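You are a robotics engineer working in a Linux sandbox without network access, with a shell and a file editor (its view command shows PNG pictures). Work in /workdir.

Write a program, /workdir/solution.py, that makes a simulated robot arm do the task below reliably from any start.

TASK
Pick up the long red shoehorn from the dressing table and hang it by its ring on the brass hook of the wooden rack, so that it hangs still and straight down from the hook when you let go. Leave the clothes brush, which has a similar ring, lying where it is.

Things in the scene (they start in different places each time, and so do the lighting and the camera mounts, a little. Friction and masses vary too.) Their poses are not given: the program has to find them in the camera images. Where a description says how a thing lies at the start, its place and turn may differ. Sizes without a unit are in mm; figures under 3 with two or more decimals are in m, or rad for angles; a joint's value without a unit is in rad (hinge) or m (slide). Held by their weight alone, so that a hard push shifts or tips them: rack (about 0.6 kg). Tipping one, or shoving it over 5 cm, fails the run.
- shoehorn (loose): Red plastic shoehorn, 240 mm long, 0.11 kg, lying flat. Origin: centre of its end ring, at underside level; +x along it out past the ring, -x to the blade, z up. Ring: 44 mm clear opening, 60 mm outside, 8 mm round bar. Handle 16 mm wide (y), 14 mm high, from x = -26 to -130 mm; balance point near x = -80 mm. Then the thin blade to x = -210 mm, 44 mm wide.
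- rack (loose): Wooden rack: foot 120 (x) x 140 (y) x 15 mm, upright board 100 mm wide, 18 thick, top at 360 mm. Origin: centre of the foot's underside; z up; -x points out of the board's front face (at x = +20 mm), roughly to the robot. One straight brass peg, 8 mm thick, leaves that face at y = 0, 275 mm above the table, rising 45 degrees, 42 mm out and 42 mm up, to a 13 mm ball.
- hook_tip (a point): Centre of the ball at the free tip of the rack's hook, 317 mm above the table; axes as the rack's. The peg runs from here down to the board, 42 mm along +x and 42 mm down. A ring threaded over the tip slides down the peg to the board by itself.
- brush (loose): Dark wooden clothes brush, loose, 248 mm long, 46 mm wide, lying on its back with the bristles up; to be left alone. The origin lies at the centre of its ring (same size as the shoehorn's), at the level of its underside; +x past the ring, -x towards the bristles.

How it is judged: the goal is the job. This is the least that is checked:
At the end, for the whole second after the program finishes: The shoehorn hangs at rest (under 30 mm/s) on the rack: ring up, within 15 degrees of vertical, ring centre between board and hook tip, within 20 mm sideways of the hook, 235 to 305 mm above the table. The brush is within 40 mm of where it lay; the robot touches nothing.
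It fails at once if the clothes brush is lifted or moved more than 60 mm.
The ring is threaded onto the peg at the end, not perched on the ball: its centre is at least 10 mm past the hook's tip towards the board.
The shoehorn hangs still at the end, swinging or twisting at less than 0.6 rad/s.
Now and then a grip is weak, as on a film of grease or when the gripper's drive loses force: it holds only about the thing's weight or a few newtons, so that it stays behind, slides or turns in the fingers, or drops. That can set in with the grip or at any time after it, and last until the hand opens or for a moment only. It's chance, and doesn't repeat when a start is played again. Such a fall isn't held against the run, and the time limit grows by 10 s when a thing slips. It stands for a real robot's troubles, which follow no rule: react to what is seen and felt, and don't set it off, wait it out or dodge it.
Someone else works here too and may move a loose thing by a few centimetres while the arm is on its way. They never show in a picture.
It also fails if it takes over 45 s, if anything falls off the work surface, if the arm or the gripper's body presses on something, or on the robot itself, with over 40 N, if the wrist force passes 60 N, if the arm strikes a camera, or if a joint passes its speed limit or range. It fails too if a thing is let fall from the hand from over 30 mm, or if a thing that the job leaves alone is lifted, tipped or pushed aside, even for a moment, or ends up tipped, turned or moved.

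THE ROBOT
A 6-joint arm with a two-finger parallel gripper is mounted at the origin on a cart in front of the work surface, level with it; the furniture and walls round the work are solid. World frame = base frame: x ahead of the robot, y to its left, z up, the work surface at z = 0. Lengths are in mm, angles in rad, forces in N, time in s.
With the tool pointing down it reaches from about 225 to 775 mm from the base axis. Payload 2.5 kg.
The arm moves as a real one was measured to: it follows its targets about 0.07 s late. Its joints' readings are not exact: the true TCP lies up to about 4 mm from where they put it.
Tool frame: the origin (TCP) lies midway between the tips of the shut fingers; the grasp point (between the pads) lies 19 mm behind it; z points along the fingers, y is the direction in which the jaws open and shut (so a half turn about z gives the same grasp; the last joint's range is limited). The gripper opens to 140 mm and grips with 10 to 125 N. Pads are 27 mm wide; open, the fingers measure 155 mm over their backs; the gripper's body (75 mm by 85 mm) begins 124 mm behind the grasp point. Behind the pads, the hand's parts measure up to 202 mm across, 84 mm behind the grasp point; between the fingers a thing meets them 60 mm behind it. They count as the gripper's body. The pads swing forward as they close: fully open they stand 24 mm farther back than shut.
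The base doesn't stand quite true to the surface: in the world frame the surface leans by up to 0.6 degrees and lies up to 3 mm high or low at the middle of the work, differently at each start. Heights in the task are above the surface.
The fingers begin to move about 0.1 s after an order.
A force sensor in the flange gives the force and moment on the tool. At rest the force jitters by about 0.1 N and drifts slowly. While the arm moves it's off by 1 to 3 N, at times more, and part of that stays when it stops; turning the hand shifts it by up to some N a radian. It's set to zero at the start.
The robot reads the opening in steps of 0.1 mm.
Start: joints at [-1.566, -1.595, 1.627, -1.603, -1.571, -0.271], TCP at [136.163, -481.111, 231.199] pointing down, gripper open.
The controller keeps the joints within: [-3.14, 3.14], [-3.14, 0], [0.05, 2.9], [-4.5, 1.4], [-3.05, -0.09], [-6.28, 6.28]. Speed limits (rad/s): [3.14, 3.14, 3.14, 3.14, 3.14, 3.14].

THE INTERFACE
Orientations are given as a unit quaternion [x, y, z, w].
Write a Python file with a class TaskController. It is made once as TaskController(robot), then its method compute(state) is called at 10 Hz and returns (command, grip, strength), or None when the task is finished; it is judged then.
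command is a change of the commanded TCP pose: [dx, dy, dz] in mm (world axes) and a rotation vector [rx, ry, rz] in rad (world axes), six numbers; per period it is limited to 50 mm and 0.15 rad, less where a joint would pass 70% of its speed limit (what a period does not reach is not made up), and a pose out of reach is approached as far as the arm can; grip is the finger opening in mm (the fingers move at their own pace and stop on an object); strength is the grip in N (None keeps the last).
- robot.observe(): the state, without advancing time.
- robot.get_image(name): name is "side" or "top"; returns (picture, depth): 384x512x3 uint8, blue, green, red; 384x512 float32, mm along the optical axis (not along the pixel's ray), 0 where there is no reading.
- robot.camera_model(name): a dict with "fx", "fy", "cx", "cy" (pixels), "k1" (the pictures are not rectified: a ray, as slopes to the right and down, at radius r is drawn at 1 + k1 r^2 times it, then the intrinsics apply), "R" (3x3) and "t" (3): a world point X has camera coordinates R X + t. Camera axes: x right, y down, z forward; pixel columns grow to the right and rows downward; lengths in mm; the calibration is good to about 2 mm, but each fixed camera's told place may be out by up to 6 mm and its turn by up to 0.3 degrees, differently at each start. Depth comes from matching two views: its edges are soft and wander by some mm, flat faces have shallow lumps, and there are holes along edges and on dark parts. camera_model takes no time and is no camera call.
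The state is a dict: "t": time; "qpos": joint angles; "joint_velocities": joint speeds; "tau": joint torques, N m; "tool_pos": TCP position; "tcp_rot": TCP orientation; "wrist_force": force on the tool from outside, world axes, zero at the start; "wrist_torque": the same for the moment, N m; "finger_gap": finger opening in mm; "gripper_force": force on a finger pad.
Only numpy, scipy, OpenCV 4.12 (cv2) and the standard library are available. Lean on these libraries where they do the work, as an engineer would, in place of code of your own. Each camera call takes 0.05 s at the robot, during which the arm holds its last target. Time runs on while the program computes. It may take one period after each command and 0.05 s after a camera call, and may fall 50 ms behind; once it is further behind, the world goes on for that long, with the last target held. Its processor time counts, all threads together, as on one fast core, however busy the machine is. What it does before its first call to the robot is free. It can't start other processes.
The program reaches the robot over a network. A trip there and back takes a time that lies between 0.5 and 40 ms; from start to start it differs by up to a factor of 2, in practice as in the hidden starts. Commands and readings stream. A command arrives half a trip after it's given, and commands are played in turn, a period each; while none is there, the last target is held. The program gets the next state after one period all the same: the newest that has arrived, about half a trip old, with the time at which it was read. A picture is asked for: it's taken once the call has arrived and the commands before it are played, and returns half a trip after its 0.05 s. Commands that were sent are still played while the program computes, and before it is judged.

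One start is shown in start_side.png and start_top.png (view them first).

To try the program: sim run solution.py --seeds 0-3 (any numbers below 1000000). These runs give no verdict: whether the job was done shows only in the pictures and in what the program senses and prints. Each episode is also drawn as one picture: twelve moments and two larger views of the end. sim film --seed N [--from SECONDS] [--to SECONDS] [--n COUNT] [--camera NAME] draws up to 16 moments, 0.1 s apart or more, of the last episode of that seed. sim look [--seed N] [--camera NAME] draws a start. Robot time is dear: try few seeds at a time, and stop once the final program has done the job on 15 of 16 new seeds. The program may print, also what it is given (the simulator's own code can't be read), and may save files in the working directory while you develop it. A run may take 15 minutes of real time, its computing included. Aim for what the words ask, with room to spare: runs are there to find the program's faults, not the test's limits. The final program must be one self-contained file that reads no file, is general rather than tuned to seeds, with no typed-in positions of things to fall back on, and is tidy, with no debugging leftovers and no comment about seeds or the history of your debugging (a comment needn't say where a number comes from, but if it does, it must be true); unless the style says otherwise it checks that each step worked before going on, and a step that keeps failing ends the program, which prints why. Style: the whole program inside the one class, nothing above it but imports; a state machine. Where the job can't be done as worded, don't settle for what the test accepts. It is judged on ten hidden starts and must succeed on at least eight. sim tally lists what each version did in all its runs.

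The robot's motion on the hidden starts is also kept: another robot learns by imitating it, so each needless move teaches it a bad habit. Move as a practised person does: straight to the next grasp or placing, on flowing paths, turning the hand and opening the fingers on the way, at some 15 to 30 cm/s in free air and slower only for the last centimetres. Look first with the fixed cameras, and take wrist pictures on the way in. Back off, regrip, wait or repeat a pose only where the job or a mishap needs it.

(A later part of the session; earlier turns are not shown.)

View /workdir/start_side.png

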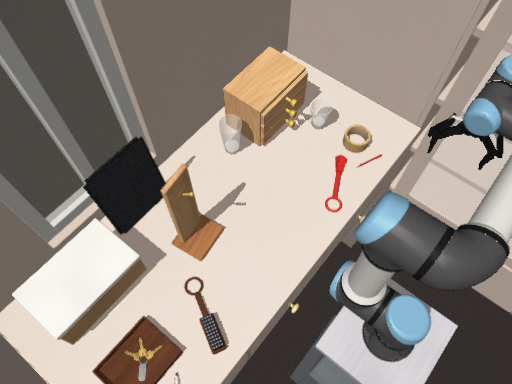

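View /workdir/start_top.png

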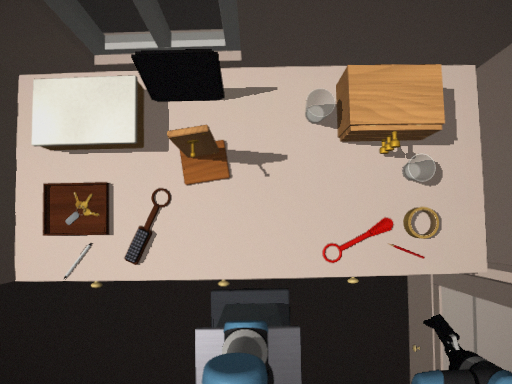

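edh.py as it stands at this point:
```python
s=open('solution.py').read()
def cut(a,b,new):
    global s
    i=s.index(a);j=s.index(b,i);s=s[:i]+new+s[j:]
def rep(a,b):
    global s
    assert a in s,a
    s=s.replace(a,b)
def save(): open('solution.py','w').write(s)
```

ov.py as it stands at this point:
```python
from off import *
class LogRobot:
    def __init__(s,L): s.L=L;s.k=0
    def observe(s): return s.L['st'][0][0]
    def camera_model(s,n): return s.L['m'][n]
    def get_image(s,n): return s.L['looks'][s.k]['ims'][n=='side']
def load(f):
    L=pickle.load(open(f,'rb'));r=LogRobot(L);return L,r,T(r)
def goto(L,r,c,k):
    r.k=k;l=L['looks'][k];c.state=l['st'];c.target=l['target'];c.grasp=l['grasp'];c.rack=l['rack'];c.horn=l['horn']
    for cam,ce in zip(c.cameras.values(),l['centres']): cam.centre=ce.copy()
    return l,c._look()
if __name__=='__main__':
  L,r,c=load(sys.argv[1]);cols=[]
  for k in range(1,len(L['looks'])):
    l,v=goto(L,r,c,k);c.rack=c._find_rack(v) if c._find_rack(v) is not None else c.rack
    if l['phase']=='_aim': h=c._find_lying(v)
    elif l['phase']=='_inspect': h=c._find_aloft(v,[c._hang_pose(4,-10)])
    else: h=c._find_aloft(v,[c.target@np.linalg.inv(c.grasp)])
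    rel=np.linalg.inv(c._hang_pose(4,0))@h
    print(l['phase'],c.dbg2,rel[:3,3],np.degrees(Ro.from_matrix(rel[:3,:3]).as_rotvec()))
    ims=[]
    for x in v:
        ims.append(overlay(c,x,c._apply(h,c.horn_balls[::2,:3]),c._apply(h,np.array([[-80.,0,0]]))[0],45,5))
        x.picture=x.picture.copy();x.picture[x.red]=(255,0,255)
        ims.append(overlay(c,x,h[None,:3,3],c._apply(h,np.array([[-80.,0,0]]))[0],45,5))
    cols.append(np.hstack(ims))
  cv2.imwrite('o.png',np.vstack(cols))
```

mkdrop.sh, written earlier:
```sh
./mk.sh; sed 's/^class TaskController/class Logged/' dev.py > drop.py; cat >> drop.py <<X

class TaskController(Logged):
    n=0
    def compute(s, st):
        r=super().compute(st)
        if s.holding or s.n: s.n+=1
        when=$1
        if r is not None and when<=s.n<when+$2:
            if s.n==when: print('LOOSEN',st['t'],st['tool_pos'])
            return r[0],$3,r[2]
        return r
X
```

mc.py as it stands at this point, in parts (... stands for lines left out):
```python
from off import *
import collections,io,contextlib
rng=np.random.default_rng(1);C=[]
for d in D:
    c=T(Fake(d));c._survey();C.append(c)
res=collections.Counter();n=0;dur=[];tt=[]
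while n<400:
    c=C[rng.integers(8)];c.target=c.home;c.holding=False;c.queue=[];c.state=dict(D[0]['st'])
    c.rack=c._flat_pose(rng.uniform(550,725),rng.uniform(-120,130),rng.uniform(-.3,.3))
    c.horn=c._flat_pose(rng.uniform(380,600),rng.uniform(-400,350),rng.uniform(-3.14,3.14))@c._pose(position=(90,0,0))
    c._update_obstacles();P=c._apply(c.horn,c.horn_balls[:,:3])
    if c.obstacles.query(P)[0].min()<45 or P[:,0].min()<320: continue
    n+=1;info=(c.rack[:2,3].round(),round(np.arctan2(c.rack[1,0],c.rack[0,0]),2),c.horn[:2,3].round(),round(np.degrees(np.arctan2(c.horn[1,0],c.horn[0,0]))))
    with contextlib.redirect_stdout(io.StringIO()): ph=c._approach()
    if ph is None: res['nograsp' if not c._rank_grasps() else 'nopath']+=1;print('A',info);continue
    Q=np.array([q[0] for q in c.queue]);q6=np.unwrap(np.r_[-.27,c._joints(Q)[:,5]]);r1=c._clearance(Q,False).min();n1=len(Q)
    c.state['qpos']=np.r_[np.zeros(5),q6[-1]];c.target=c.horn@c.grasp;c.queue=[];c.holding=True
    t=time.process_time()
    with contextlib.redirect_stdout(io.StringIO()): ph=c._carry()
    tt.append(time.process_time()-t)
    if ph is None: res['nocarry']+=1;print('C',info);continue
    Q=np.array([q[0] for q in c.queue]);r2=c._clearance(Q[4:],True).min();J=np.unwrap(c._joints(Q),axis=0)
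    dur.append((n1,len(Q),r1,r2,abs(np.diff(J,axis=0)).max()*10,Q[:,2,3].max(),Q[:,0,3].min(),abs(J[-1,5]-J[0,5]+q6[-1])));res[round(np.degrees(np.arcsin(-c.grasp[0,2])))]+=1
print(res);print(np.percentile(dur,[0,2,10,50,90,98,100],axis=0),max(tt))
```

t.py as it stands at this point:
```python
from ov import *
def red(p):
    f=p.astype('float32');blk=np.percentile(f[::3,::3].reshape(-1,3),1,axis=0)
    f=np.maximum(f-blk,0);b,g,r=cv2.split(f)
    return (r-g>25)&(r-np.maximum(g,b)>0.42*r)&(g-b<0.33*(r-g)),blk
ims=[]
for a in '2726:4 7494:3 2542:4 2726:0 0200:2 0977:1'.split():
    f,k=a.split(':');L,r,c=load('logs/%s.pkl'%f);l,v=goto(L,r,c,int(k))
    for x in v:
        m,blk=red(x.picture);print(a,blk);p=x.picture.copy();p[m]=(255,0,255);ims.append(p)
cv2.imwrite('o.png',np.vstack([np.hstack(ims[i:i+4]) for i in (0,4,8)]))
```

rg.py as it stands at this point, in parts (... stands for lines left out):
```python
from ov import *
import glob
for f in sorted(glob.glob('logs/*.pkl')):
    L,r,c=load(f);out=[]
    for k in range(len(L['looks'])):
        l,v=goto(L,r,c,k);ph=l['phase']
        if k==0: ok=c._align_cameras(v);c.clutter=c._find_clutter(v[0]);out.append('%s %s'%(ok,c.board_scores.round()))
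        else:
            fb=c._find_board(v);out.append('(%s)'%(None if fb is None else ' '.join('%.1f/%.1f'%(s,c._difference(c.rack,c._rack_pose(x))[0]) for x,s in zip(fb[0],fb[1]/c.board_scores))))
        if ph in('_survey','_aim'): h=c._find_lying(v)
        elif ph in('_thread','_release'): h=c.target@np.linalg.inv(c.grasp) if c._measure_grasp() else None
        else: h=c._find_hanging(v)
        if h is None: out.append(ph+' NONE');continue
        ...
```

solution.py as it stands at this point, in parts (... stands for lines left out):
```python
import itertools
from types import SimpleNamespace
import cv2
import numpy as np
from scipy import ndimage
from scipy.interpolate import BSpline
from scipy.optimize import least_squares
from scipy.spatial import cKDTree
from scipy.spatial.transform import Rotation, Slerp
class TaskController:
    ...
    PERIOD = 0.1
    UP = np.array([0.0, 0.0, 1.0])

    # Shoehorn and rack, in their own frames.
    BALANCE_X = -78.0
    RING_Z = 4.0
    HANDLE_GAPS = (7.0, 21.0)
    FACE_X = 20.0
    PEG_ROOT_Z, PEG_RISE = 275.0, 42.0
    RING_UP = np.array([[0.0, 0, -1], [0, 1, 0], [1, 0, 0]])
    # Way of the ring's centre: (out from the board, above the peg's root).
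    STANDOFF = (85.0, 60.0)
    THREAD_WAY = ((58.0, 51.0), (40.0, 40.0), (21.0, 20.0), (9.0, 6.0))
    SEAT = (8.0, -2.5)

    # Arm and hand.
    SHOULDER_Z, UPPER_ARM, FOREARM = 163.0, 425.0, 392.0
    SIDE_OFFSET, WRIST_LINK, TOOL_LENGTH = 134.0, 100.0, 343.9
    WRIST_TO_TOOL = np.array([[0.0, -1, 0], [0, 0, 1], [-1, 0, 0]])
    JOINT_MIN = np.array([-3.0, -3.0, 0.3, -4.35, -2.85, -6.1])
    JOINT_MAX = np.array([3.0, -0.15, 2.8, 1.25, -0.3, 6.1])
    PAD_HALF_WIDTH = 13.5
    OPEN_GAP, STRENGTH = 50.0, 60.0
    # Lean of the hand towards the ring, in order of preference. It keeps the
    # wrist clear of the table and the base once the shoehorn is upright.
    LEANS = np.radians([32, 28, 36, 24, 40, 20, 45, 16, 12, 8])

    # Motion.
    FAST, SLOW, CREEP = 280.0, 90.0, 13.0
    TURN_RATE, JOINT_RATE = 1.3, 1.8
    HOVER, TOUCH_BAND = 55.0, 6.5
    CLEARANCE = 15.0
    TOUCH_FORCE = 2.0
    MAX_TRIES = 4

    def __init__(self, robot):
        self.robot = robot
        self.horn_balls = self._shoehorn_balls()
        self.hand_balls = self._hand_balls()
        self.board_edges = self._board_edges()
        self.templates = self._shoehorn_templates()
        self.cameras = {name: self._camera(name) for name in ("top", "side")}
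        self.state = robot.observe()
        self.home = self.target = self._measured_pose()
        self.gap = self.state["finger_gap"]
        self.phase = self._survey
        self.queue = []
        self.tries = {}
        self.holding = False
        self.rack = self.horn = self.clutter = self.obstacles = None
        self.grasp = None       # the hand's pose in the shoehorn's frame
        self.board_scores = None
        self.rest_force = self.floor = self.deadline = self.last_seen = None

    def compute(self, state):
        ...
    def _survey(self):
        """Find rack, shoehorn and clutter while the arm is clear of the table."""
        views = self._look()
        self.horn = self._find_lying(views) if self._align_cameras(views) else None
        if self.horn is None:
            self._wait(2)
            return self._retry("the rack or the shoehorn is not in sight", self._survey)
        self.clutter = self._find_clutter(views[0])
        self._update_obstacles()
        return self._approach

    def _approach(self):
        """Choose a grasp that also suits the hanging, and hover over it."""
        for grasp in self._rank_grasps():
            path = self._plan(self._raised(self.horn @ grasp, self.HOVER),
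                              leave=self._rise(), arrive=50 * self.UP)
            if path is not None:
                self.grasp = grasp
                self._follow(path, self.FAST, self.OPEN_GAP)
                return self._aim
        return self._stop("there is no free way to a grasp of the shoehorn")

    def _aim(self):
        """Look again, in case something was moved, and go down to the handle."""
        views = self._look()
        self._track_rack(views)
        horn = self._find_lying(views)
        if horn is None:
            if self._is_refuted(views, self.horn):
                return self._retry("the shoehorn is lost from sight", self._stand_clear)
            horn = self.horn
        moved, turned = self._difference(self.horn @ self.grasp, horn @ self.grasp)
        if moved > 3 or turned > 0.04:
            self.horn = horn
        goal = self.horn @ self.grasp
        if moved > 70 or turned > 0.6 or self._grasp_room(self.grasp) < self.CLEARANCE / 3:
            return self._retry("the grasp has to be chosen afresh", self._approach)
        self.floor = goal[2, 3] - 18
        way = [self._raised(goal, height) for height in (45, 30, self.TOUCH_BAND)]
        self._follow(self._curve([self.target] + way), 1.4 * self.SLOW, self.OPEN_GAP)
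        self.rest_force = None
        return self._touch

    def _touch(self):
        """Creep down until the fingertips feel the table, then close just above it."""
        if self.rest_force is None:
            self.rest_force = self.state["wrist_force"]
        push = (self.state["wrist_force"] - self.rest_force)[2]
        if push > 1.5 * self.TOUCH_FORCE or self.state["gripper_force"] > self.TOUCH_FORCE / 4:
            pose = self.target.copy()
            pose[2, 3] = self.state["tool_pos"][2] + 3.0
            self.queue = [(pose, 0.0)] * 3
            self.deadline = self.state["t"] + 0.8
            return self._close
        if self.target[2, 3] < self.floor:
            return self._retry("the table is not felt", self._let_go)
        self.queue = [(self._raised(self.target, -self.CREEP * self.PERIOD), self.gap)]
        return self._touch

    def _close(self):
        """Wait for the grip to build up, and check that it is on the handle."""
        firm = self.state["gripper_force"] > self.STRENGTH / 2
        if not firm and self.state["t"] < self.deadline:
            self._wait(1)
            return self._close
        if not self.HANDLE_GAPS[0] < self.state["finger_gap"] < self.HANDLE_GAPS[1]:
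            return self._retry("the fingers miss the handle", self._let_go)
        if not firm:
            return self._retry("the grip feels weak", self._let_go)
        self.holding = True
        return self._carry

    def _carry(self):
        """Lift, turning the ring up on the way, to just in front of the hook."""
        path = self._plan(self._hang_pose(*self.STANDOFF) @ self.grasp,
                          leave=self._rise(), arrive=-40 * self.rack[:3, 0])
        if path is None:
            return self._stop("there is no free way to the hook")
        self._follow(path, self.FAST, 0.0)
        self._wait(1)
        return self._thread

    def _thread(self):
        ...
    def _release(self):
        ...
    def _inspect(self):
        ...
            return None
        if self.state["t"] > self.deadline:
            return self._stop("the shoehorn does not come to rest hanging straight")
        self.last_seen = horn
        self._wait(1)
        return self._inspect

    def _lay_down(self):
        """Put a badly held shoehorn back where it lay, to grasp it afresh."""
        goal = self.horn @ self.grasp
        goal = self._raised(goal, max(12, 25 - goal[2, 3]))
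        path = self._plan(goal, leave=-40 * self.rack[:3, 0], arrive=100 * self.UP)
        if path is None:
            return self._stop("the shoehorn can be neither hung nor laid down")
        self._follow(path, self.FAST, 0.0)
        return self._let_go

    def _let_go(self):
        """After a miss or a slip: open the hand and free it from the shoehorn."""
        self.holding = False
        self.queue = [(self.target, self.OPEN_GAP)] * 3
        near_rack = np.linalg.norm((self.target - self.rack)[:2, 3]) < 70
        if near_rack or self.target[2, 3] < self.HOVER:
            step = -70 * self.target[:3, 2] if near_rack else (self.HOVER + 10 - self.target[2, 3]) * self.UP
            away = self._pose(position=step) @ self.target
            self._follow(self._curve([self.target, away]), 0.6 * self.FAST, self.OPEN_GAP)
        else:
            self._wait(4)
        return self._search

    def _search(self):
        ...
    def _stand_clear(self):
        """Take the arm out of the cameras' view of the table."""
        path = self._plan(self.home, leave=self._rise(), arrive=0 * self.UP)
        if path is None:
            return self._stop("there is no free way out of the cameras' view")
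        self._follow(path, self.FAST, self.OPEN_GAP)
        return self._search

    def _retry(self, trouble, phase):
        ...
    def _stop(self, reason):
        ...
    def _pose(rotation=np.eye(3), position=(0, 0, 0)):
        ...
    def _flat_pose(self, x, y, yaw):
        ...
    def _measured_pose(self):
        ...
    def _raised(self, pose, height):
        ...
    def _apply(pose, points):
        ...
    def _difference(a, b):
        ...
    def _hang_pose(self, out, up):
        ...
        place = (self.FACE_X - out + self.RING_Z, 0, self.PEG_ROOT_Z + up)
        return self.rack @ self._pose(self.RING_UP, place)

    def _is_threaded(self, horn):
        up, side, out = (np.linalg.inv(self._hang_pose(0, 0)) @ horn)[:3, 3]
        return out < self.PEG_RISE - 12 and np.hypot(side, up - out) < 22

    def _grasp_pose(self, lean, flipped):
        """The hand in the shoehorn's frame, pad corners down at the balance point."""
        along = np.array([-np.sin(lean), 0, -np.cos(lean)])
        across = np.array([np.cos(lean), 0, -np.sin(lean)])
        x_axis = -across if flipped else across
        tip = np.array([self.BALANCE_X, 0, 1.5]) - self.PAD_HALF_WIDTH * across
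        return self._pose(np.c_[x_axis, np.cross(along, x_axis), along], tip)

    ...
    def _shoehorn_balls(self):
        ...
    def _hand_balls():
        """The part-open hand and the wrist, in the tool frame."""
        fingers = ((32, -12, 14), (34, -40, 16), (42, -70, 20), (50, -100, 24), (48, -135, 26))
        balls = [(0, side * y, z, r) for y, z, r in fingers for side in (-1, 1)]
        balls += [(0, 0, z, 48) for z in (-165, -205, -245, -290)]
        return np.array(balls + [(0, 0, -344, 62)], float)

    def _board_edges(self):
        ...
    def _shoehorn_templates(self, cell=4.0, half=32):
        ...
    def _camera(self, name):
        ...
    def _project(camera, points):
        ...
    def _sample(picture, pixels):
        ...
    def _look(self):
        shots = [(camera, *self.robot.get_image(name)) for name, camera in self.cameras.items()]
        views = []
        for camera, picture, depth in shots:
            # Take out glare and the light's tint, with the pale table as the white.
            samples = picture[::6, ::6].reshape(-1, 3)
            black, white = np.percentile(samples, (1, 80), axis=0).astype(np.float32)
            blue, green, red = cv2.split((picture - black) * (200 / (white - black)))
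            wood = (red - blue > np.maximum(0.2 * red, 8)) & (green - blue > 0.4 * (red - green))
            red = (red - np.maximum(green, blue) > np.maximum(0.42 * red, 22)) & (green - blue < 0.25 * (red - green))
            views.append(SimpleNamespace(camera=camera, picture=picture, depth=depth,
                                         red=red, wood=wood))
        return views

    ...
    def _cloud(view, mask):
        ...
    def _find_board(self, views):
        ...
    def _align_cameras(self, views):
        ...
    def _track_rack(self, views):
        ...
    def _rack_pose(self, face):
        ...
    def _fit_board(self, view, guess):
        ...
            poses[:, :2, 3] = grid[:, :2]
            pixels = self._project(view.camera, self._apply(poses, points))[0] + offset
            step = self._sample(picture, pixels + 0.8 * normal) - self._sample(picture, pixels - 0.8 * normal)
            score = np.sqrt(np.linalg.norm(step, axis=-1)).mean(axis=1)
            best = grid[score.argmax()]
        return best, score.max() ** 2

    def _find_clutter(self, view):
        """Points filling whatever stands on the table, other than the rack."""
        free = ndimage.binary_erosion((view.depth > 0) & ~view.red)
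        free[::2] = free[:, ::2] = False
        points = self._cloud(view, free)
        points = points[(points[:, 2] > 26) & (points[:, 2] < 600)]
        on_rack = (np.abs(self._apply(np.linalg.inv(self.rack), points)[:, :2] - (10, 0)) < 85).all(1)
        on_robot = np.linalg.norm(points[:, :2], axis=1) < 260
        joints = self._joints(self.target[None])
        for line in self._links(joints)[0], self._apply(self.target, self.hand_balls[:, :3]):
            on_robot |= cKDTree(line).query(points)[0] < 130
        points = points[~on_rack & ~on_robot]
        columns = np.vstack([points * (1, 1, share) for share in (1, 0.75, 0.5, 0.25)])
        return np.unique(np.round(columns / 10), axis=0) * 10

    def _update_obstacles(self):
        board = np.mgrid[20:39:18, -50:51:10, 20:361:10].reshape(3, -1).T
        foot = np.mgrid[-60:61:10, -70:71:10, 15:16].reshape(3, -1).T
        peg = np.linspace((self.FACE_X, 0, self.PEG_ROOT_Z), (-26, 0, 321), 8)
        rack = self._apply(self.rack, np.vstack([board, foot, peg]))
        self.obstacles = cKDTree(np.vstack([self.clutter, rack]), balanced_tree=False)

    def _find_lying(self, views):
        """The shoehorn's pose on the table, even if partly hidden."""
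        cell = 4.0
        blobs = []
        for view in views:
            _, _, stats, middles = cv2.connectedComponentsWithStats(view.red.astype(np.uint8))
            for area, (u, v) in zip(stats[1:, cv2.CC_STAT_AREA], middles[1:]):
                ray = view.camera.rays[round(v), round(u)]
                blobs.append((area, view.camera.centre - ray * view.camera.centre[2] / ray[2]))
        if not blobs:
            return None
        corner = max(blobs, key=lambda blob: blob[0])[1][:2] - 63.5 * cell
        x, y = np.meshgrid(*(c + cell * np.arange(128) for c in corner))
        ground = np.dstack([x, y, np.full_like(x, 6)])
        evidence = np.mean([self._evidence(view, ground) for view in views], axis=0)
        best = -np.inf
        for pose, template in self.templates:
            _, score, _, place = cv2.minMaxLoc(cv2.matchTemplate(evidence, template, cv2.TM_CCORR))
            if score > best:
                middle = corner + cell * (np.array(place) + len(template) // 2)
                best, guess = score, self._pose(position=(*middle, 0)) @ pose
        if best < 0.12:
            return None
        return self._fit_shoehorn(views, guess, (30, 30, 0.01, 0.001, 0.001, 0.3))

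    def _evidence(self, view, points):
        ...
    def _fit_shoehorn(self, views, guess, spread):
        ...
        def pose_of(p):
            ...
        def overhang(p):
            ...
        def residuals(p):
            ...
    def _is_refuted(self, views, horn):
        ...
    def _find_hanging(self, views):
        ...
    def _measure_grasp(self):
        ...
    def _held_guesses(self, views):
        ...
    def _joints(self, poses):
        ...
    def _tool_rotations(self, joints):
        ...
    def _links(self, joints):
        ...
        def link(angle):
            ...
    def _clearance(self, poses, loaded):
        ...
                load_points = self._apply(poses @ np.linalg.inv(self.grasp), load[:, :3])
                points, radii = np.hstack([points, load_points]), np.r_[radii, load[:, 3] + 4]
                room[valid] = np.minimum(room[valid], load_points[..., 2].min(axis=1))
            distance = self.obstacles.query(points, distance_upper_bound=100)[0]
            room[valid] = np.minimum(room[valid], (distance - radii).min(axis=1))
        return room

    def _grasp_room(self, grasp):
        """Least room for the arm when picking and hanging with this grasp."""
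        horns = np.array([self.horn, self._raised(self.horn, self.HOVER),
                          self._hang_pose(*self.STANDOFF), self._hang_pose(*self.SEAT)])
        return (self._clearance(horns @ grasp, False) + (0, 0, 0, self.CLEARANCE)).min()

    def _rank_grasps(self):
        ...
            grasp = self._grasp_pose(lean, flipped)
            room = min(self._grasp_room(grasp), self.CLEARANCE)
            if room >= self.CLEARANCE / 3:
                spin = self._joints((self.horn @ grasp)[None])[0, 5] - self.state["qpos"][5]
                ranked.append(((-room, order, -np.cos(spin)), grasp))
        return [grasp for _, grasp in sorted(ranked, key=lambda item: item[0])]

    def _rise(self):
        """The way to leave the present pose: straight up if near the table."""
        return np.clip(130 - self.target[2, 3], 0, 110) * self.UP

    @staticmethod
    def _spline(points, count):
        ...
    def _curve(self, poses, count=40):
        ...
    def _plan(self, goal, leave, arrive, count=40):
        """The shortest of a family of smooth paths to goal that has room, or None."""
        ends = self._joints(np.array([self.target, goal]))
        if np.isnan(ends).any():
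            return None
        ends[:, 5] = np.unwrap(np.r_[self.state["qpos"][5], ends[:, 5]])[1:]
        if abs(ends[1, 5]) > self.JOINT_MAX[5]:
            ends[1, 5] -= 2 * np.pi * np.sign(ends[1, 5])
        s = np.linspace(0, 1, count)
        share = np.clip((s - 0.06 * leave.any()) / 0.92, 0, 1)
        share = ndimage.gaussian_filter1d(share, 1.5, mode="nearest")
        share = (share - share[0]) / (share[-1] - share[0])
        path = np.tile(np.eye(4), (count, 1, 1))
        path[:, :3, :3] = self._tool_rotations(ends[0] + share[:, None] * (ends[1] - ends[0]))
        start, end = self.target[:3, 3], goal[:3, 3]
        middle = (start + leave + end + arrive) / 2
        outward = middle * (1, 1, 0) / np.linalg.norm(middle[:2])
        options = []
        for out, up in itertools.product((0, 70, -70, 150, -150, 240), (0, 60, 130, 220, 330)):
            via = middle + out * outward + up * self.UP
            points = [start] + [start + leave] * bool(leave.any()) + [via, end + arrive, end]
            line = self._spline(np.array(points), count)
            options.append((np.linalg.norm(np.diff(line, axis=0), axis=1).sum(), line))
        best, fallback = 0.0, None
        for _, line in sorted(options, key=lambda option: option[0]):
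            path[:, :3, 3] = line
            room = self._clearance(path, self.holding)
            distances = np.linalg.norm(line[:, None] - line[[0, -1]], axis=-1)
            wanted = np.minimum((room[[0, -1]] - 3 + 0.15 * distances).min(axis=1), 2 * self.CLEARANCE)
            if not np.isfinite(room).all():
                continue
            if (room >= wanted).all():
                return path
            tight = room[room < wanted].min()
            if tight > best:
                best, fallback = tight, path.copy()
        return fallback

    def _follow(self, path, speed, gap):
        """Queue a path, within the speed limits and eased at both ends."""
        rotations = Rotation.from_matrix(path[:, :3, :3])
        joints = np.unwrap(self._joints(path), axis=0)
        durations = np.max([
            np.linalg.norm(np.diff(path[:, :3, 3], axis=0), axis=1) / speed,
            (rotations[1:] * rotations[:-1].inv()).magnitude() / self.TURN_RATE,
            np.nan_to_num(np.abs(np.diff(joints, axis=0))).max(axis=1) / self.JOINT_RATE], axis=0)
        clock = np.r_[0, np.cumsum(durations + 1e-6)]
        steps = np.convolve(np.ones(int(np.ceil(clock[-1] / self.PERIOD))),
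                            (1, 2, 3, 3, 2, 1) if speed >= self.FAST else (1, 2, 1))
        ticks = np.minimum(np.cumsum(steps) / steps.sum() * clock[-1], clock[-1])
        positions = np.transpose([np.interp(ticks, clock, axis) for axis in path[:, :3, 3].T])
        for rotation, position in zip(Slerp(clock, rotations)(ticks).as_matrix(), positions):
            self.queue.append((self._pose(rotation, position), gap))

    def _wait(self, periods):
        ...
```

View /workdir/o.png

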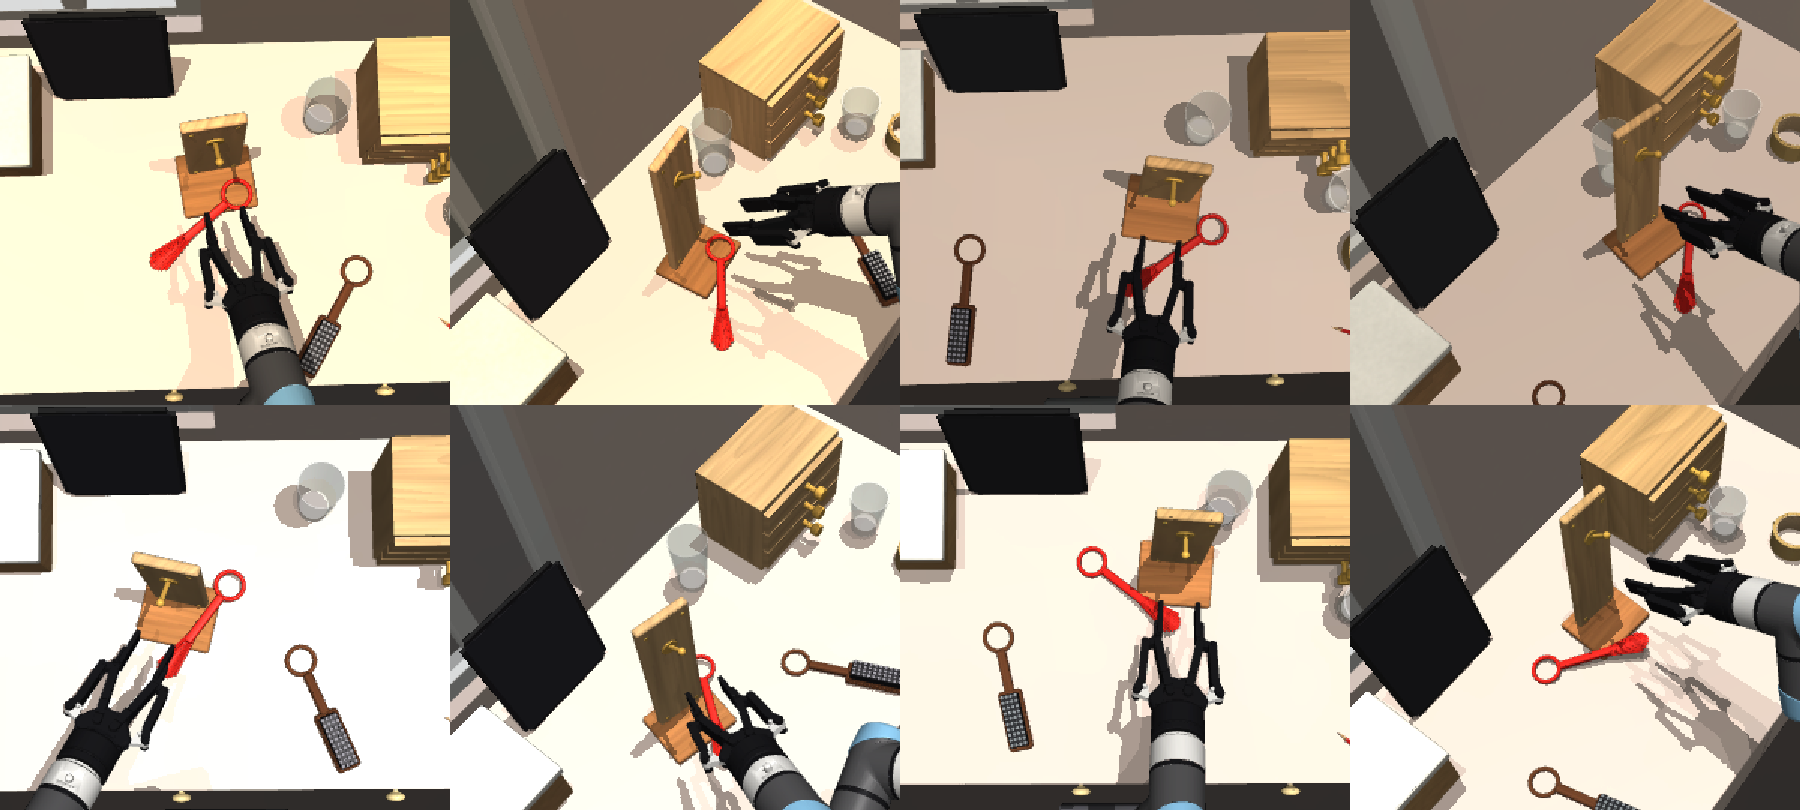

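```bash
cd /workdir; python3 - <<'E'
from edh import *
rep('''    LEANS = np.radians([32, 28, 36, 24, 40, 20, 45, 16, 12, 8])
''','''    LEANS = np.radians([32, 28, 36, 24, 40, 20, 45, 16, 12, 8])
    # Leans that serve only to fetch the shoehorn out of a cramped place.
    FETCH_LEANS = np.radians([0, -15, 15, -30, 30, -45, -55])
    GRASP_PLACES = (BALANCE_X, -95.0, -62.0, -116.0)
''')
rep("    FACE_X = 20.0\n","    FACE_X = 20.0\n    FOOT = np.array([60.0, 70.0, 15.0])     # half length, half width, height\n")
rep('''        self.rack = self.horn = self.clutter = self.obstacles = None
''','''        self.fetching = False   # the grasp only serves to move the shoehorn
        self.rack = self.horn = self.table = self.clutter = self.obstacles = None
''')
rep("        self.clutter = self._find_clutter(views[0])\n","        self.table, self.clutter = self._map_table(views[0])\n")
cut('''        for grasp in self._rank_grasps():''','''    def _aim''','''        for self.fetching in (False, True):
            for grasp in self._rank_grasps()[:6]:
                path = self._plan(self._raised(self.horn @ grasp, self.HOVER),
                                  leave=self._rise(), arrive=50 * self.UP)
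                if path is not None:
                    self.grasp = grasp
                    self._follow(path, self.FAST, self.OPEN_GAP)
                    return self._aim
        return self._stop("there is no free way to a grasp of the shoehorn")

''')
rep("self._grasp_room(self.grasp) < self.CLEARANCE / 3","self._grasp_room(self.horn, self.grasp, self.fetching) < 2")
rep('''        self.floor = goal[2, 3] - 18
''','''        # Off the table, on the rack's foot, there may be nothing under the fingertips.
        self.floor = goal[2, 3] - (5 if self._apply(self.horn, self.grasp[None, :3, 3] * (1, 1, 0))[0, 2] > 4 else 18)
''')
cut('''        if push > 1.5''','''        self.queue = [(self._raised(self.target, -self.CREEP''','''        felt = push > self.TOUCH_FORCE or self.state["gripper_force"] > self.PAD_TOUCH_FORCE
        if felt or self.target[2, 3] < self.floor:
            pose = self.target.copy()
            pose[2, 3] = self.state["tool_pos"][2] + 3.0 * felt
            self.queue = [(pose, 0.0)] * 3
            self.deadline = self.state["t"] + 0.8
            return self._close
''')
rep("TOUCH_FORCE = 2.0","TOUCH_FORCE, PAD_TOUCH_FORCE = 3.0, 0.5")
rep('''        self.holding = True
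        return self._carry''','''        self.holding = True
        return self._lay_down if self.fetching else self._carry''')
rep('''            return self._stop("there is no free way to the hook")''','''            return self._retry("there is no free way to the hook", self._lay_down)''')
cut("    def _lay_down","    def _let_go",'''    def _lay_down(self):
        """Put the shoehorn down in the open, to grasp it afresh."""
        for spot in self._open_spots():
            goal = spot @ self.grasp
            goal = self._raised(goal, max(9, 15 - goal[2, 3]))
            path = self._plan(goal, leave=self._rise() / 2, arrive=60 * self.UP)
            if path is not None:
                self._follow(path, self.FAST, 0.0)
                return self._let_go
        return self._stop("the shoehorn can be neither hung nor laid down")

''')
rep('''        path = self._plan(self.home, leave''','''        if self._difference(self.target, self.home)[0] < 10:
            self._wait(3)
            return self._search
        path = self._plan(self.home, leave''')
rep("def _grasp_pose(self, lean, flipped):","def _grasp_pose(self, place, lean, flipped):")
rep("pad corners down at the balance point.","its pads' lowest corners at x = place.")
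rep("np.array([self.BALANCE_X, 0, 1.5]) - self.PAD_HALF_WIDTH * across","np.array([place, 0, 1.5]) - np.sign(lean) * self.PAD_HALF_WIDTH * across")
cut("        fingers = ((32","        balls += [(0, 0, z, 48)",'''        finger = ((-6, 28, -8, 8), (6, 28, -8, 8), (0, 30, -26, 14), (0, 34, -48, 16),
                  (0, 42, -72, 20), (0, 50, -100, 24), (0, 48, -135, 26))
        balls = [(x, side * y, z, r) for x, y, z, r in finger for side in (-1, 1)]
''')
cut("    def _find_clutter","    def _update_obstacles",'''    def _map_table(self, view):
        """The table's bounds, and points filling what is on it besides rack and shoehorn."""
        solid = ndimage.binary_erosion(view.depth > 0)
        solid[::2] = solid[:, ::2] = False
        points = self._cloud(view, solid)
        points = points[np.linalg.norm(points[:, :2], axis=1) > 260]
        bounds = np.percentile(points[np.abs(points[:, 2]) < 15, :2], (3, 97), axis=0)
        tall = points[(points[:, 2] > 26) & (points[:, 2] < 600)]
        for line in (self._links(self._joints(self.target[None]))[0],
                     self._apply(self.target, self.hand_balls[:, :3])):
            tall = tall[cKDTree(line).query(tall)[0] > 130]
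        # Things too low to show in the depth are known by their colour.
        low = self._cloud(view, view.coloured)
        low = low[np.abs(low[:, 2]) < 26] * (1, 1, 0) + 8 * self.UP
        points = np.vstack([low] + [tall * (1, 1, share) for share in (1, 0.75, 0.5, 0.25)])
        points = np.unique(np.round(points / 8), axis=0) * 8
        on_rack = self._is_over_foot(points, margin=22)
        on_horn = cKDTree(self._apply(self.horn, self.horn_balls[:, :3])).query(points)[0] < 28
        return bounds, points[~on_rack & ~on_horn]

    def _is_over_foot(self, points, margin=0):
        local = self._apply(np.linalg.inv(self.rack), points)
        return (np.abs(local[:, :2]) < self.FOOT[:2] + margin).all(axis=1)

''')
rep("np.mgrid[-60:61:10, -70:71:10, 15:16]","np.mgrid[-60:61:5, -70:71:5, 8:9]")
rep('''            wood = (red''','''            coloured = red - blue > np.maximum(0.45 * red, 20)
            wood = (red''')
rep("red=red, wood=wood","red=red, wood=wood, coloured=coloured")
rep('''        return self._fit_shoehorn(views, guess, (30, 30, 0.01, 0.001, 0.001, 0.3))
''','''        return self._fit_shoehorn(views, self._settled(guess), (30, 30, 0.01, 0.001, 0.001, 0.3))

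    def _settled(self, horn):
        """A level pose, raised and tilted to rest on the rack's foot where it overlaps it."""
        points = self.horn_balls[:, :3]
        support = self.FOOT[2] * self._is_over_foot(self._apply(horn, points))
        slopes = np.linspace(-0.15, 0.15, 31)
        heights = (support - np.outer(slopes, points[:, 0])).max(axis=1)
        lowest = np.argmin(heights + slopes * self.BALANCE_X)
        return horn @ self._pose(Rotation.from_euler("y", -slopes[lowest]).as_matrix(),
                                 heights[lowest] * self.UP)
''')
cut("    def _grasp_room(","    def _rise(",'''    def _grasp_room(self, horn, grasp, fetching):
        """Least room for the arm when picking and, unless only fetching, when hanging."""
        horns = np.array([horn, self._raised(horn, self.HOVER),
                          self._hang_pose(*self.STANDOFF), self._hang_pose(*self.SEAT)])
        # On the hook the fingertips are meant to come close to the board.
        room = self._clearance(horns @ grasp, False) + (0, 0, 0, self.CLEARANCE)
        return room[:2].min() if fetching else room.min()

    def _rank_grasps(self):
        """Feasible grasps: roomy ones first, then by place and lean, then by least wrist turn."""
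        ranked = []
        choices = itertools.product(self.GRASP_PLACES, self.FETCH_LEANS if self.fetching else self.LEANS)
        for order, (place, lean) in enumerate(choices):
            room = self._grasp_room(self.horn, self._grasp_pose(place, lean, False), self.fetching)
            if room < self.CLEARANCE / 3:
                continue
            for flipped in (False, True):
                grasp = self._grasp_pose(place, lean, flipped)
                spin = self._joints((self.horn @ grasp)[None])[0, 5] - self.state["qpos"][5]
                ranked.append(((-min(room, self.CLEARANCE), order, -np.cos(spin)), grasp))
        return [grasp for _, grasp in sorted(ranked, key=lambda item: item[0])]

    def _open_spots(self):
        """Places on the table from which the shoehorn can be hung, nearest first."""
        x, y, _ = self._apply(self.horn, np.array([[self.BALANCE_X, 0, 0]]))[0]
        yaw = np.arctan2(self.horn[1, 0], self.horn[0, 0])
        shifts = range(-240, 241, 60)
        moves = itertools.product(shifts, shifts, np.radians(np.arange(-120, 121, 30)))
        grasp = self._grasp_pose(self.BALANCE_X, self.LEANS[0], False)
        for dx, dy, turn in sorted(moves, key=lambda move: np.linalg.norm(np.multiply(move, (1, 1, 120)))):
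            spot = self._flat_pose(x + dx, y + dy, yaw + turn) @ self._pose(position=(-self.BALANCE_X, 0, 0))
            points = self._apply(spot, self.horn_balls[::6, :3])
            if ((points[:, :2] > self.table[0] + 20).all() and (points[:, :2] < self.table[1] - 20).all()
                    and self.obstacles.query(points, distance_upper_bound=40)[0].min() > 40
                    and self._grasp_room(spot, grasp, False) > self.CLEARANCE
                    and self._clearance((spot @ self.grasp)[None], False)[0] > self.CLEARANCE):
                yield spot

''')
cut("        best, fallback = 0.0, None","    def _follow",'''        least, fallback = np.inf, None
        for _, line in sorted(options, key=lambda option: option[0]):
            path[:, :3, 3] = line
            room = self._clearance(path, self.holding)
            if not np.isfinite(room).all():
                continue
            # Near the ends the path can have little more room than the ends have.
            at_ends = room[[0, -1]] - 3
            distances = np.linalg.norm(line[:, None] - line[[0, -1]], axis=-1)
            wanted = np.minimum((at_ends + 0.15 * distances).min(axis=1), 2 * self.CLEARANCE)
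            shortfall = (wanted - room).max()
            if shortfall <= 0:
                return path
            if shortfall < least and (room > np.minimum(wanted, 5)).all():
                least, fallback = shortfall, path.copy()
        return fallback

''')
save()
E
sed -i 's/c.clutter=c._find_clutter(v\[0\])/c.horn=c._find_lying(v);c.table,c.clutter=c._map_table(v[0])/' rg.py
python3 - <<'E'
s=open('mc.py').read()
s=s.replace("if c.obstacles.query(P)[0].min()<45 or","if c.obstacles.query(P)[0].min()<45 or")
s=s.replace("    with contextlib.redirect_stdout(io.StringIO()): ph=c._carry()","    with contextlib.redirect_stdout(io.StringIO()): ph=c._lay_down() if c.fetching else c._carry()\n    res['fetch']+=c.fetching")
s=s.replace("if ph is None: res['nocarry']","if not c.queue: res['nocarry']")
open('mc.py','w').write(s)
s=s.replace("rng.uniform(380,600),rng.uniform(-400,350),rng.uniform(-3.14,3.14))","c.rack[0,3]+rng.uniform(-160,-20),c.rack[1,3]+rng.uniform(-150,150),rng.uniform(-1.5,1.5))")
s=s.replace("if c.obstacles.query(P)[0].min()<45 or P[:,0].min()<320: continue","if c.obstacles.query(P+[0,0,30])[0].min()<12 or P[:,0].min()<320: continue\n    c.horn=c._settled(c.horn);c.target=c._hang_pose(150,60)@c._grasp_pose(-78,.56,False);c.state['qpos']=c._joints(c.target[None])[0]").replace("n<400","n<120")
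open('mc2.py','w').write(s)
E
OMP_NUM_THREADS=1 python3 mc.py; OMP_NUM_THREADS=1 python3 mc2.py
cat > t.py <<'E'
from ov import *
ims=[]
for f in ('2726','7494','2542','0977'):
  L,r,c=load('logs/%s.pkl'%f);t=time.process_time();c._survey();c._approach();print(c.table.ravel(),time.process_time()-t);im=np.zeros((130,200),'uint8')
  for x,y,z in c.obstacles.data:
    i,j=int(130-x/8),int(100-y/8)
    if 0<=i<130 and 0<=j<200: im[i,j]=max(im[i,j],min(255,40+z*.6))
  ims.append(cv2.resize(cv2.applyColorMap(im,cv2.COLORMAP_TURBO),None,fx=4,fy=4,interpolation=0))
cv2.imwrite('o.png',np.vstack([np.hstack(ims[:2]),np.hstack(ims[2:])]))
E
OMP_NUM_THREADS=1 python3 t.py
```

View /workdir/o.png

```text
C (array([575.,  27.]), np.float64(-0.24), array([ 521., -110.]), 55)
C (array([625., -55.]), np.float64(0.1), array([673., 182.]), 4)
Counter({32: 364, 28: 19, 24: 11, 'nocarry': 2, 'fetch': 1, 0: 1, 36: 1, 12: 1, 20: 1})
[[ 17.    11.    14.86   5.21   0.52  68.15 384.99   0.  ]
 [ 20.    21.94  25.72  29.78   0.91 244.67 394.79   0.01]
 [ 21.    22.    38.65  32.42   1.01 245.55 409.38   0.07]
 [ 26.    25.   155.58  32.8    1.33 245.55 465.55   0.48]
 [ 33.    29.3  155.58  32.8    1.73 245.55 541.33   3.28]
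 [ 37.    32.   155.58  32.8    1.77 245.55 568.78   3.74]
 [ 40.    34.   173.5   32.8    1.79 348.85 596.     4.19]] 0.09966336999999825
A (array([633., -51.]), np.float64(-0.3), array([611.,  91.]), 58)
A (array([588.,  40.]), np.float64(0.18), array([652., -70.]), -3)
C (array([ 619., -119.]), np.float64(-0.14), array([ 601., -202.]), 23)
C (array([610.,  16.]), np.float64(-0.18), array([ 656., -121.]), -42)
A (array([651., 123.]), np.float64(0.16), array([688., 227.]), 17)
C (array([615.,  -1.]), np.float64(-0.22), array([571., -12.]), -19)
C (array([641.,  -0.]), np.float64(0.02), array([582.,  28.]), -38)
C (array([637., -17.]), np.float64(0.11), array([593.,  72.]), 39)
C (array([614., -57.]), np.float64(-0.23), array([578., -29.]), -46)
C (array([662., -12.]), np.float64(0.23), array([708., 104.]), -9)
A (array([552.,  -2.]), np.float64(0.05), array([543., -87.]), -73)
C (array([621., -83.]), np.float64(-0.29), array([569., -75.]), 78)
Counter({32: 36, 12: 17, 'fetch': 16, 20: 9, 'nocarry': 8, 0: 8, 16: 7, -45: 6, 8: 6, 45: 6, 36: 4, 40: 4, 'nograsp': 3, 24: 3, -30: 1, 'nopath': 1, -15: 1})
[[ 12.    11.     6.34   4.76   0.47  67.28 391.21   0.  ]
 [ 14.    11.     6.94  10.33   0.6   68.15 404.12   0.01]
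 [ 15.    14.4   22.96  12.42   0.99  78.52 447.49   0.03]
 [ 18.5   23.    42.4   31.81   1.61 245.55 510.44   0.24]
 [ 22.3   24.3   68.66  32.8    1.78 262.9  584.69   1.41]
 [ 24.    31.   116.02  32.8    1.8  352.53 607.76   4.16]
 [ 26.    32.   148.28  32.8    1.81 353.83 625.82   4.38]] 0.15068314999999988
[ 318.01 -730.5   926.02  689.58] 0.20042876000000004
[ 319.92 -713.94  930.15  698.4 ] 0.19046302000000004
[ 320.57 -722.41  929.91  696.8 ] 0.18699342000000008
[ 320.5  -719.72  925.99  693.06] 0.20771475000000006
```

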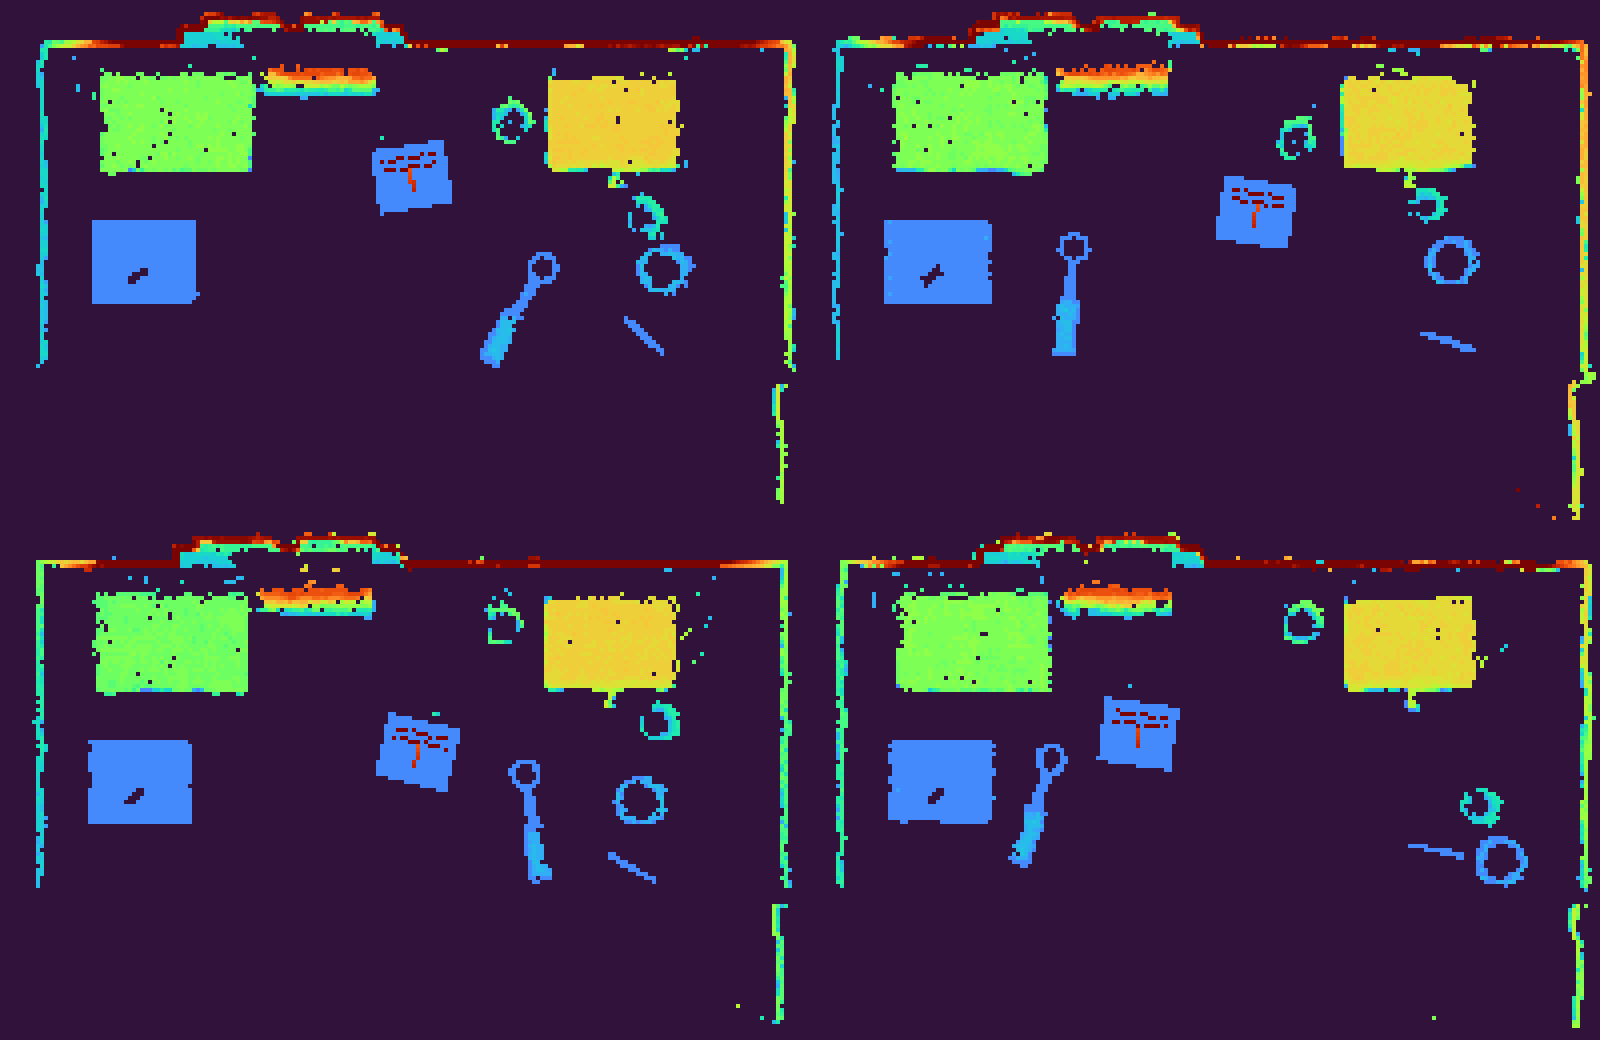

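```bash
cd /workdir; python3 - <<'E'
from edh import *
rep('''        bounds = np.percentile(points[np.abs''','''        surface = points[np.abs(points[:, 2]) < 25]
        plane = np.linalg.lstsq(np.c_[surface[:, :2], np.ones(len(surface))], surface[:, 2], rcond=None)[0]
        points[:, 2] -= points[:, :2] @ plane[:2] + plane[2]
        bounds = np.percentile(points[np.abs''')
rep('''        tall = points[(points[:, 2] > 26) & (points[:, 2] < 600)]
''','''        tall = points[(points[:, 2] > 26) & (points[:, 2] < 600) & ~self._is_over_foot(points, margin=45)]
''')
rep("low[np.abs(low[:, 2]) < 26] * (1, 1, 0) + 8 * self.UP","low[(np.abs(low[:, 2]) < 35) & ~self._is_over_foot(low, margin=22)] * (1, 1, 0) + 8 * self.UP")
rep("        on_rack = self._is_over_foot(points, margin=22)\n","")
rep("points[~on_rack & ~on_horn]","points[~on_horn]")
cut("        s = np.linspace(0, 1, count)\n        share","        start, end =","")
rep('''        least, fallback = np.inf, None
        for _, line in sorted(options, key=lambda option: option[0]):
            path[:, :3, 3] = line
''','''        lines.sort(key=lambda line: np.linalg.norm(np.diff(line, axis=0), axis=1).sum())
        # The hand turns all along the way or, to leave a cramped place first, only later.
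        turns = []
        for delay in (0.06 * leave.any(), 0.4):
            share = np.clip((np.linspace(0, 1, count) - delay) / (0.98 - delay), 0, 1)
            share = ndimage.gaussian_filter1d(share, 1.5, mode="nearest")
            share = (share - share[0]) / (share[-1] - share[0])
            turns.append(self._tool_rotations(ends[0] + np.outer(share, ends[1] - ends[0])))
        least, fallback = np.inf, None
        path = np.tile(np.eye(4), (count, 1, 1))
        for rotations, line in itertools.product(turns, lines):
            path[:, :3, :3], path[:, :3, 3] = rotations, line
''')
rep('''            line = self._spline(np.array(points), count)
            options.append((np.linalg.norm(np.diff(line, axis=0), axis=1).sum(), line))
''','''            lines.append(self._spline(np.array(points), count))
''')
rep("        options = []\n","        lines = []\n")
save()
E
OMP_NUM_THREADS=1 python3 mc.py; OMP_NUM_THREADS=1 python3 mc2.py
cat > show.sh <<'E'
grep -v -e _survey -e _inspect -e printed -e drawn r.txt | sed 's/peaks (.*limit)//; s/rack \[[^]]*\] horn//' | cut -c1-190
E
bash mkdrop.sh 14 4 19; sim run drop.py --seeds 8,10 > r.txt; bash show.sh;  bash mkdrop.sh 24 4 19; sim run drop.py --seeds 15,16 > r.txt; bash show.sh
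```

```text
C (array([625., -55.]), np.float64(0.1), array([673., 182.]), 4)
Counter({32: 363, 28: 19, 24: 11, 'fetch': 2, 12: 2, -15: 1, 0: 1, 36: 1, 20: 1, 'nocarry': 1})
[[ 17.    11.    14.86   6.44   0.52  68.15 384.99   0.  ]
 [ 20.    21.    25.74  28.87   0.91 244.67 394.81   0.01]
 [ 21.    22.    40.14  32.35   1.01 245.55 409.53   0.07]
 [ 26.    25.   155.58  32.8    1.33 245.55 466.53   0.49]
 [ 34.    30.   155.58  32.8    1.73 245.55 541.76   3.3 ]
 [ 37.04  33.   155.58  32.8    1.78 245.55 572.39   3.74]
 [ 41.    36.   173.5   32.8    1.81 358.03 596.     4.19]] 0.21008677999999925
A (array([633., -51.]), np.float64(-0.3), array([611.,  91.]), 58)
A (array([588.,  40.]), np.float64(0.18), array([652., -70.]), -3)
C (array([ 619., -119.]), np.float64(-0.14), array([ 601., -202.]), 23)
C (array([610.,  16.]), np.float64(-0.18), array([ 656., -121.]), -42)
A (array([651., 123.]), np.float64(0.16), array([688., 227.]), 17)
C (array([615.,  -1.]), np.float64(-0.22), array([571., -12.]), -19)
C (array([614., -57.]), np.float64(-0.23), array([578., -29.]), -46)
C (array([662., -12.]), np.float64(0.23), array([708., 104.]), -9)
A (array([552.,  -2.]), np.float64(0.05), array([543., -87.]), -73)
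C (array([621., -83.]), np.float64(-0.29), array([569., -75.]), 78)
Counter({32: 36, 12: 17, 'fetch': 16, 20: 9, 0: 8, 16: 8, 8: 7, 45: 7, -45: 6, 'nocarry': 6, 36: 4, 'nograsp': 3, 24: 3, 40: 3, -30: 1, 'nopath': 1, -15: 1})
[[ 12.    11.     6.34   7.08   0.47  67.28 391.21   0.  ]
 [ 14.    11.     6.97   9.36   0.6   68.15 404.36   0.01]
 [ 14.9   14.8   23.02  12.     0.99  78.5  448.56   0.03]
 [ 18.    23.    42.61  31.66   1.61 244.67 509.67   0.24]
 [ 22.    26.1   68.52  32.8    1.78 263.45 584.3    1.36]
 [ 24.    33.64 115.83  32.8    1.79 352.52 607.73   4.16]
 [ 26.    36.   148.19  32.8    1.81 353.38 625.82   4.38]] 0.3192147100000007
seed 8: stopped at 25.83 s: the program stopped with an error, or used up its computing time (25.83 s, 0.87 s of it while the program computed)
  : {'wrist_N': 7.04, 'joint_speed': 0.54}; upsets: ['shoehorn was moved 16 mm at 3.3 s']
    Traceback (most recent call last):
      File "/workdir/drop.py", line 880, in compute
        r=super().compute(st)
      File "/workdir/drop.py", line 874, in compute
        if r is None: pickle.dump(s.log,open(s.fn,'wb'))
                      ~~~~~~~~~~~^^^^^^^^^^^^^^^^^^^^^^^
    OSError: [Errno 27] File too large
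    /workdir/logs/2726.pkl
    3.9 _aim  [553.5 255.2 -14.8] grasp [-89.4   0.    8.7  32. ] gap 50.0 
    LOOSEN 7.4167 [524.89 112.06 183.6 ]
    8.0 s: the shoehorn slipped out of the fingers; trying again
    8.7 _search  [626.8 -90.9 -50. ] grasp [-89.4   0.    8.7  32. ] gap 50.0 
    10.9 _aim  [626.8 -90.9 -50. ] grasp [-89.4   0.    8.7  32. ] gap 50.0 
    15.1 s: the ring does not line up with the hook; trying again
    15.1 _thread  [626.8 -90.9 -50. ] grasp [-86.3   0.7   6.3  28.7] gap 11.3 up,side,out [56.3 -4.4 82.5] rot [ 8.8  3.  -3.3]
    15.8 _thread  [626.8 -90.9 -50. ] grasp [-89.9   1.3   6.4  28.9] gap 11.3 up,side,out [63.6  0.8 85. ] rot [ 0.6 -0.1  0.8]
    17.5 _release  [626.8 -90.9 -50. ] grasp [-89.7   2.2   6.7  29.3] gap 11.3 up,side,out [-2.6  0.5  8.1] rot [-0.4 -0.2  0.9]
    25.7 s: giving up: the shoehorn does not come to rest hanging straight
seed 10: ran (18.12 s, 0.62 s of it while the program computed)
  : {'wrist_N': 17.04, 'joint_speed': 0.51}
    /workdir/logs/7494.pkl
    2.5 _aim  [ 473.4 -267.9  -40.8] grasp [-89.4   0.    8.7  32. ] gap 50.0 
    LOOSEN 5.7917 [ 500.62 -145.81  199.46]
    6.4 s: the shoehorn slipped out of the fingers; trying again
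    7.1 _search  [ 556.8 -216.4  -55.8] grasp [-106.4    0.     8.7   32. ] gap 50.0 
    9.2 _aim  [ 556.8 -216.4  -55.8] grasp [-106.4    0.     8.7   32. ] gap 50.0 
    13.5 _thread  [ 556.8 -216.4  -55.8] grasp [-116.5   -6.8    6.    31.6] gap 12.1 up,side,out [70.   7.  86.9] rot [0.3 0.4 0.1]
    15.2 _release  [ 556.8 -216.4  -55.8] grasp [-117.4   -8.7    5.1   31.5] gap 12.1 up,side,out [-1.4  0.   8.6] rot [-0.2  0.1 -0.9]
    16.6 s: the shoehorn hangs on the hook
2 run
seed 15: stopped at 27.32 s: the program stopped with an error, or used up its computing time (27.32 s, 0.61 s of it while the program computed)
  : {'wrist_N': 10.78, 'joint_speed': 0.55}
    Traceback (most recent call last):
      File "/workdir/drop.py", line 880, in compute
        r=super().compute(st)
      File "/workdir/drop.py", line 874, in compute
        if r is None: pickle.dump(s.log,open(s.fn,'wb'))
                      ~~~~~~~~~~~^^^^^^^^^^^^^^^^^^^^^^^
    OSError: [Errno 27] File too large
    /workdir/logs/1342.pkl
    4.0 _aim  [465.7 253.1  98.4] grasp [-89.4   0.    8.7  32. ] gap 50.0 
    LOOSEN 8.4833 [540.23  93.27 243.47]
    8.8 s: the ring does not line up with the hook; trying again
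    8.8 _thread  [465.7 253.1  98.4] grasp [-49.1  -5.1  11.   31.2] gap 19.0 up,side,out [19.9  5.5 84.2] rot [18.2  0.2 -3.4]
    9.3 s: the shoehorn slipped out of the fingers; trying again
    10.0 _search  [ 582.8 -119.7  -77. ] grasp [-89.4   0.    8.7  32. ] gap 50.0 
    12.3 _aim  [ 582.8 -119.7  -77. ] grasp [-89.4   0.    8.7  32. ] gap 50.0 
    16.8 s: the ring does not line up with the hook; trying again
    16.8 _thread  [ 582.8 -119.7  -77. ] grasp [-99.8  -6.4   4.9  33.1] gap 11.5 up,side,out [70.5  5.9 91.8] rot [ 9.9 -1.1 -0.6]
    17.4 _thread  [ 582.8 -119.7  -77. ] grasp [-102.1   -4.5    4.1   33.5] gap 11.5 up,side,out [62.2 -0.4 86.3] rot [-0.2 -0.3  0.8]
    19.0 _release  [ 582.8 -119.7  -77. ] grasp [-103.4   -4.1    3.9   33.9] gap 11.5 up,side,out [-1.2 -0.2  8.9] rot [-0.2 -0.4  0.2]
    27.2 s: giving up: the shoehorn does not come to rest hanging straight
seed 16: ran (25.8 s, 1.02 s of it while the program computed)
  : {'wrist_N': 16.91, 'joint_speed': 0.57}; upsets: ['shoehorn was moved 20 mm at 1.7 s']
    /workdir/logs/1213.pkl
    2.6 _aim  [ 533.1 -195.8   85.5] grasp [-89.4   0.    8.7  32. ] gap 50.0 
    LOOSEN 6.8 [ 624.33 -108.51  244.92]
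    6.9 _thread  [ 533.1 -195.8   85.5] grasp [-80.9   7.1  13.1  32.6] gap 12.0 up,side,out [51.7 -5.6 81.4] rot [ 0.2 -0.6  1. ]
    7.6 s: the shoehorn slipped out of the fingers; trying again
    8.6 _search  [ 759.5 -253.2  -40.3] grasp [-108.3    0.    12.6  -55. ] gap 50.0 
    10.2 _aim  [ 759.5 -253.2  -40.3] grasp [-108.3    0.    12.6  -55. ] gap 50.0 
    14.6 _search  [ 605.  -276.4  -71.7] grasp [-89.4   0.    8.7  32. ] gap 50.0 
    16.7 _aim  [ 605.  -276.4  -71.7] grasp [-89.4   0.    8.7  32. ] gap 50.0 
    20.9 _thread  [ 605.  -276.4  -71.7] grasp [-82.5   5.4  11.6  33.2] gap 12.0 up,side,out [53.3 -3.8 83.8] rot [ 0.1 -1.2  1.1]
    22.4 _release  [ 605.  -276.4  -71.7] grasp [-86.6   3.2   9.5  32.5] gap 12.0 up,side,out [1.5 1.7 9.1] rot [-0.2  0.7 -0.3]
    24.3 s: the shoehorn hangs on the hook
2 run
```

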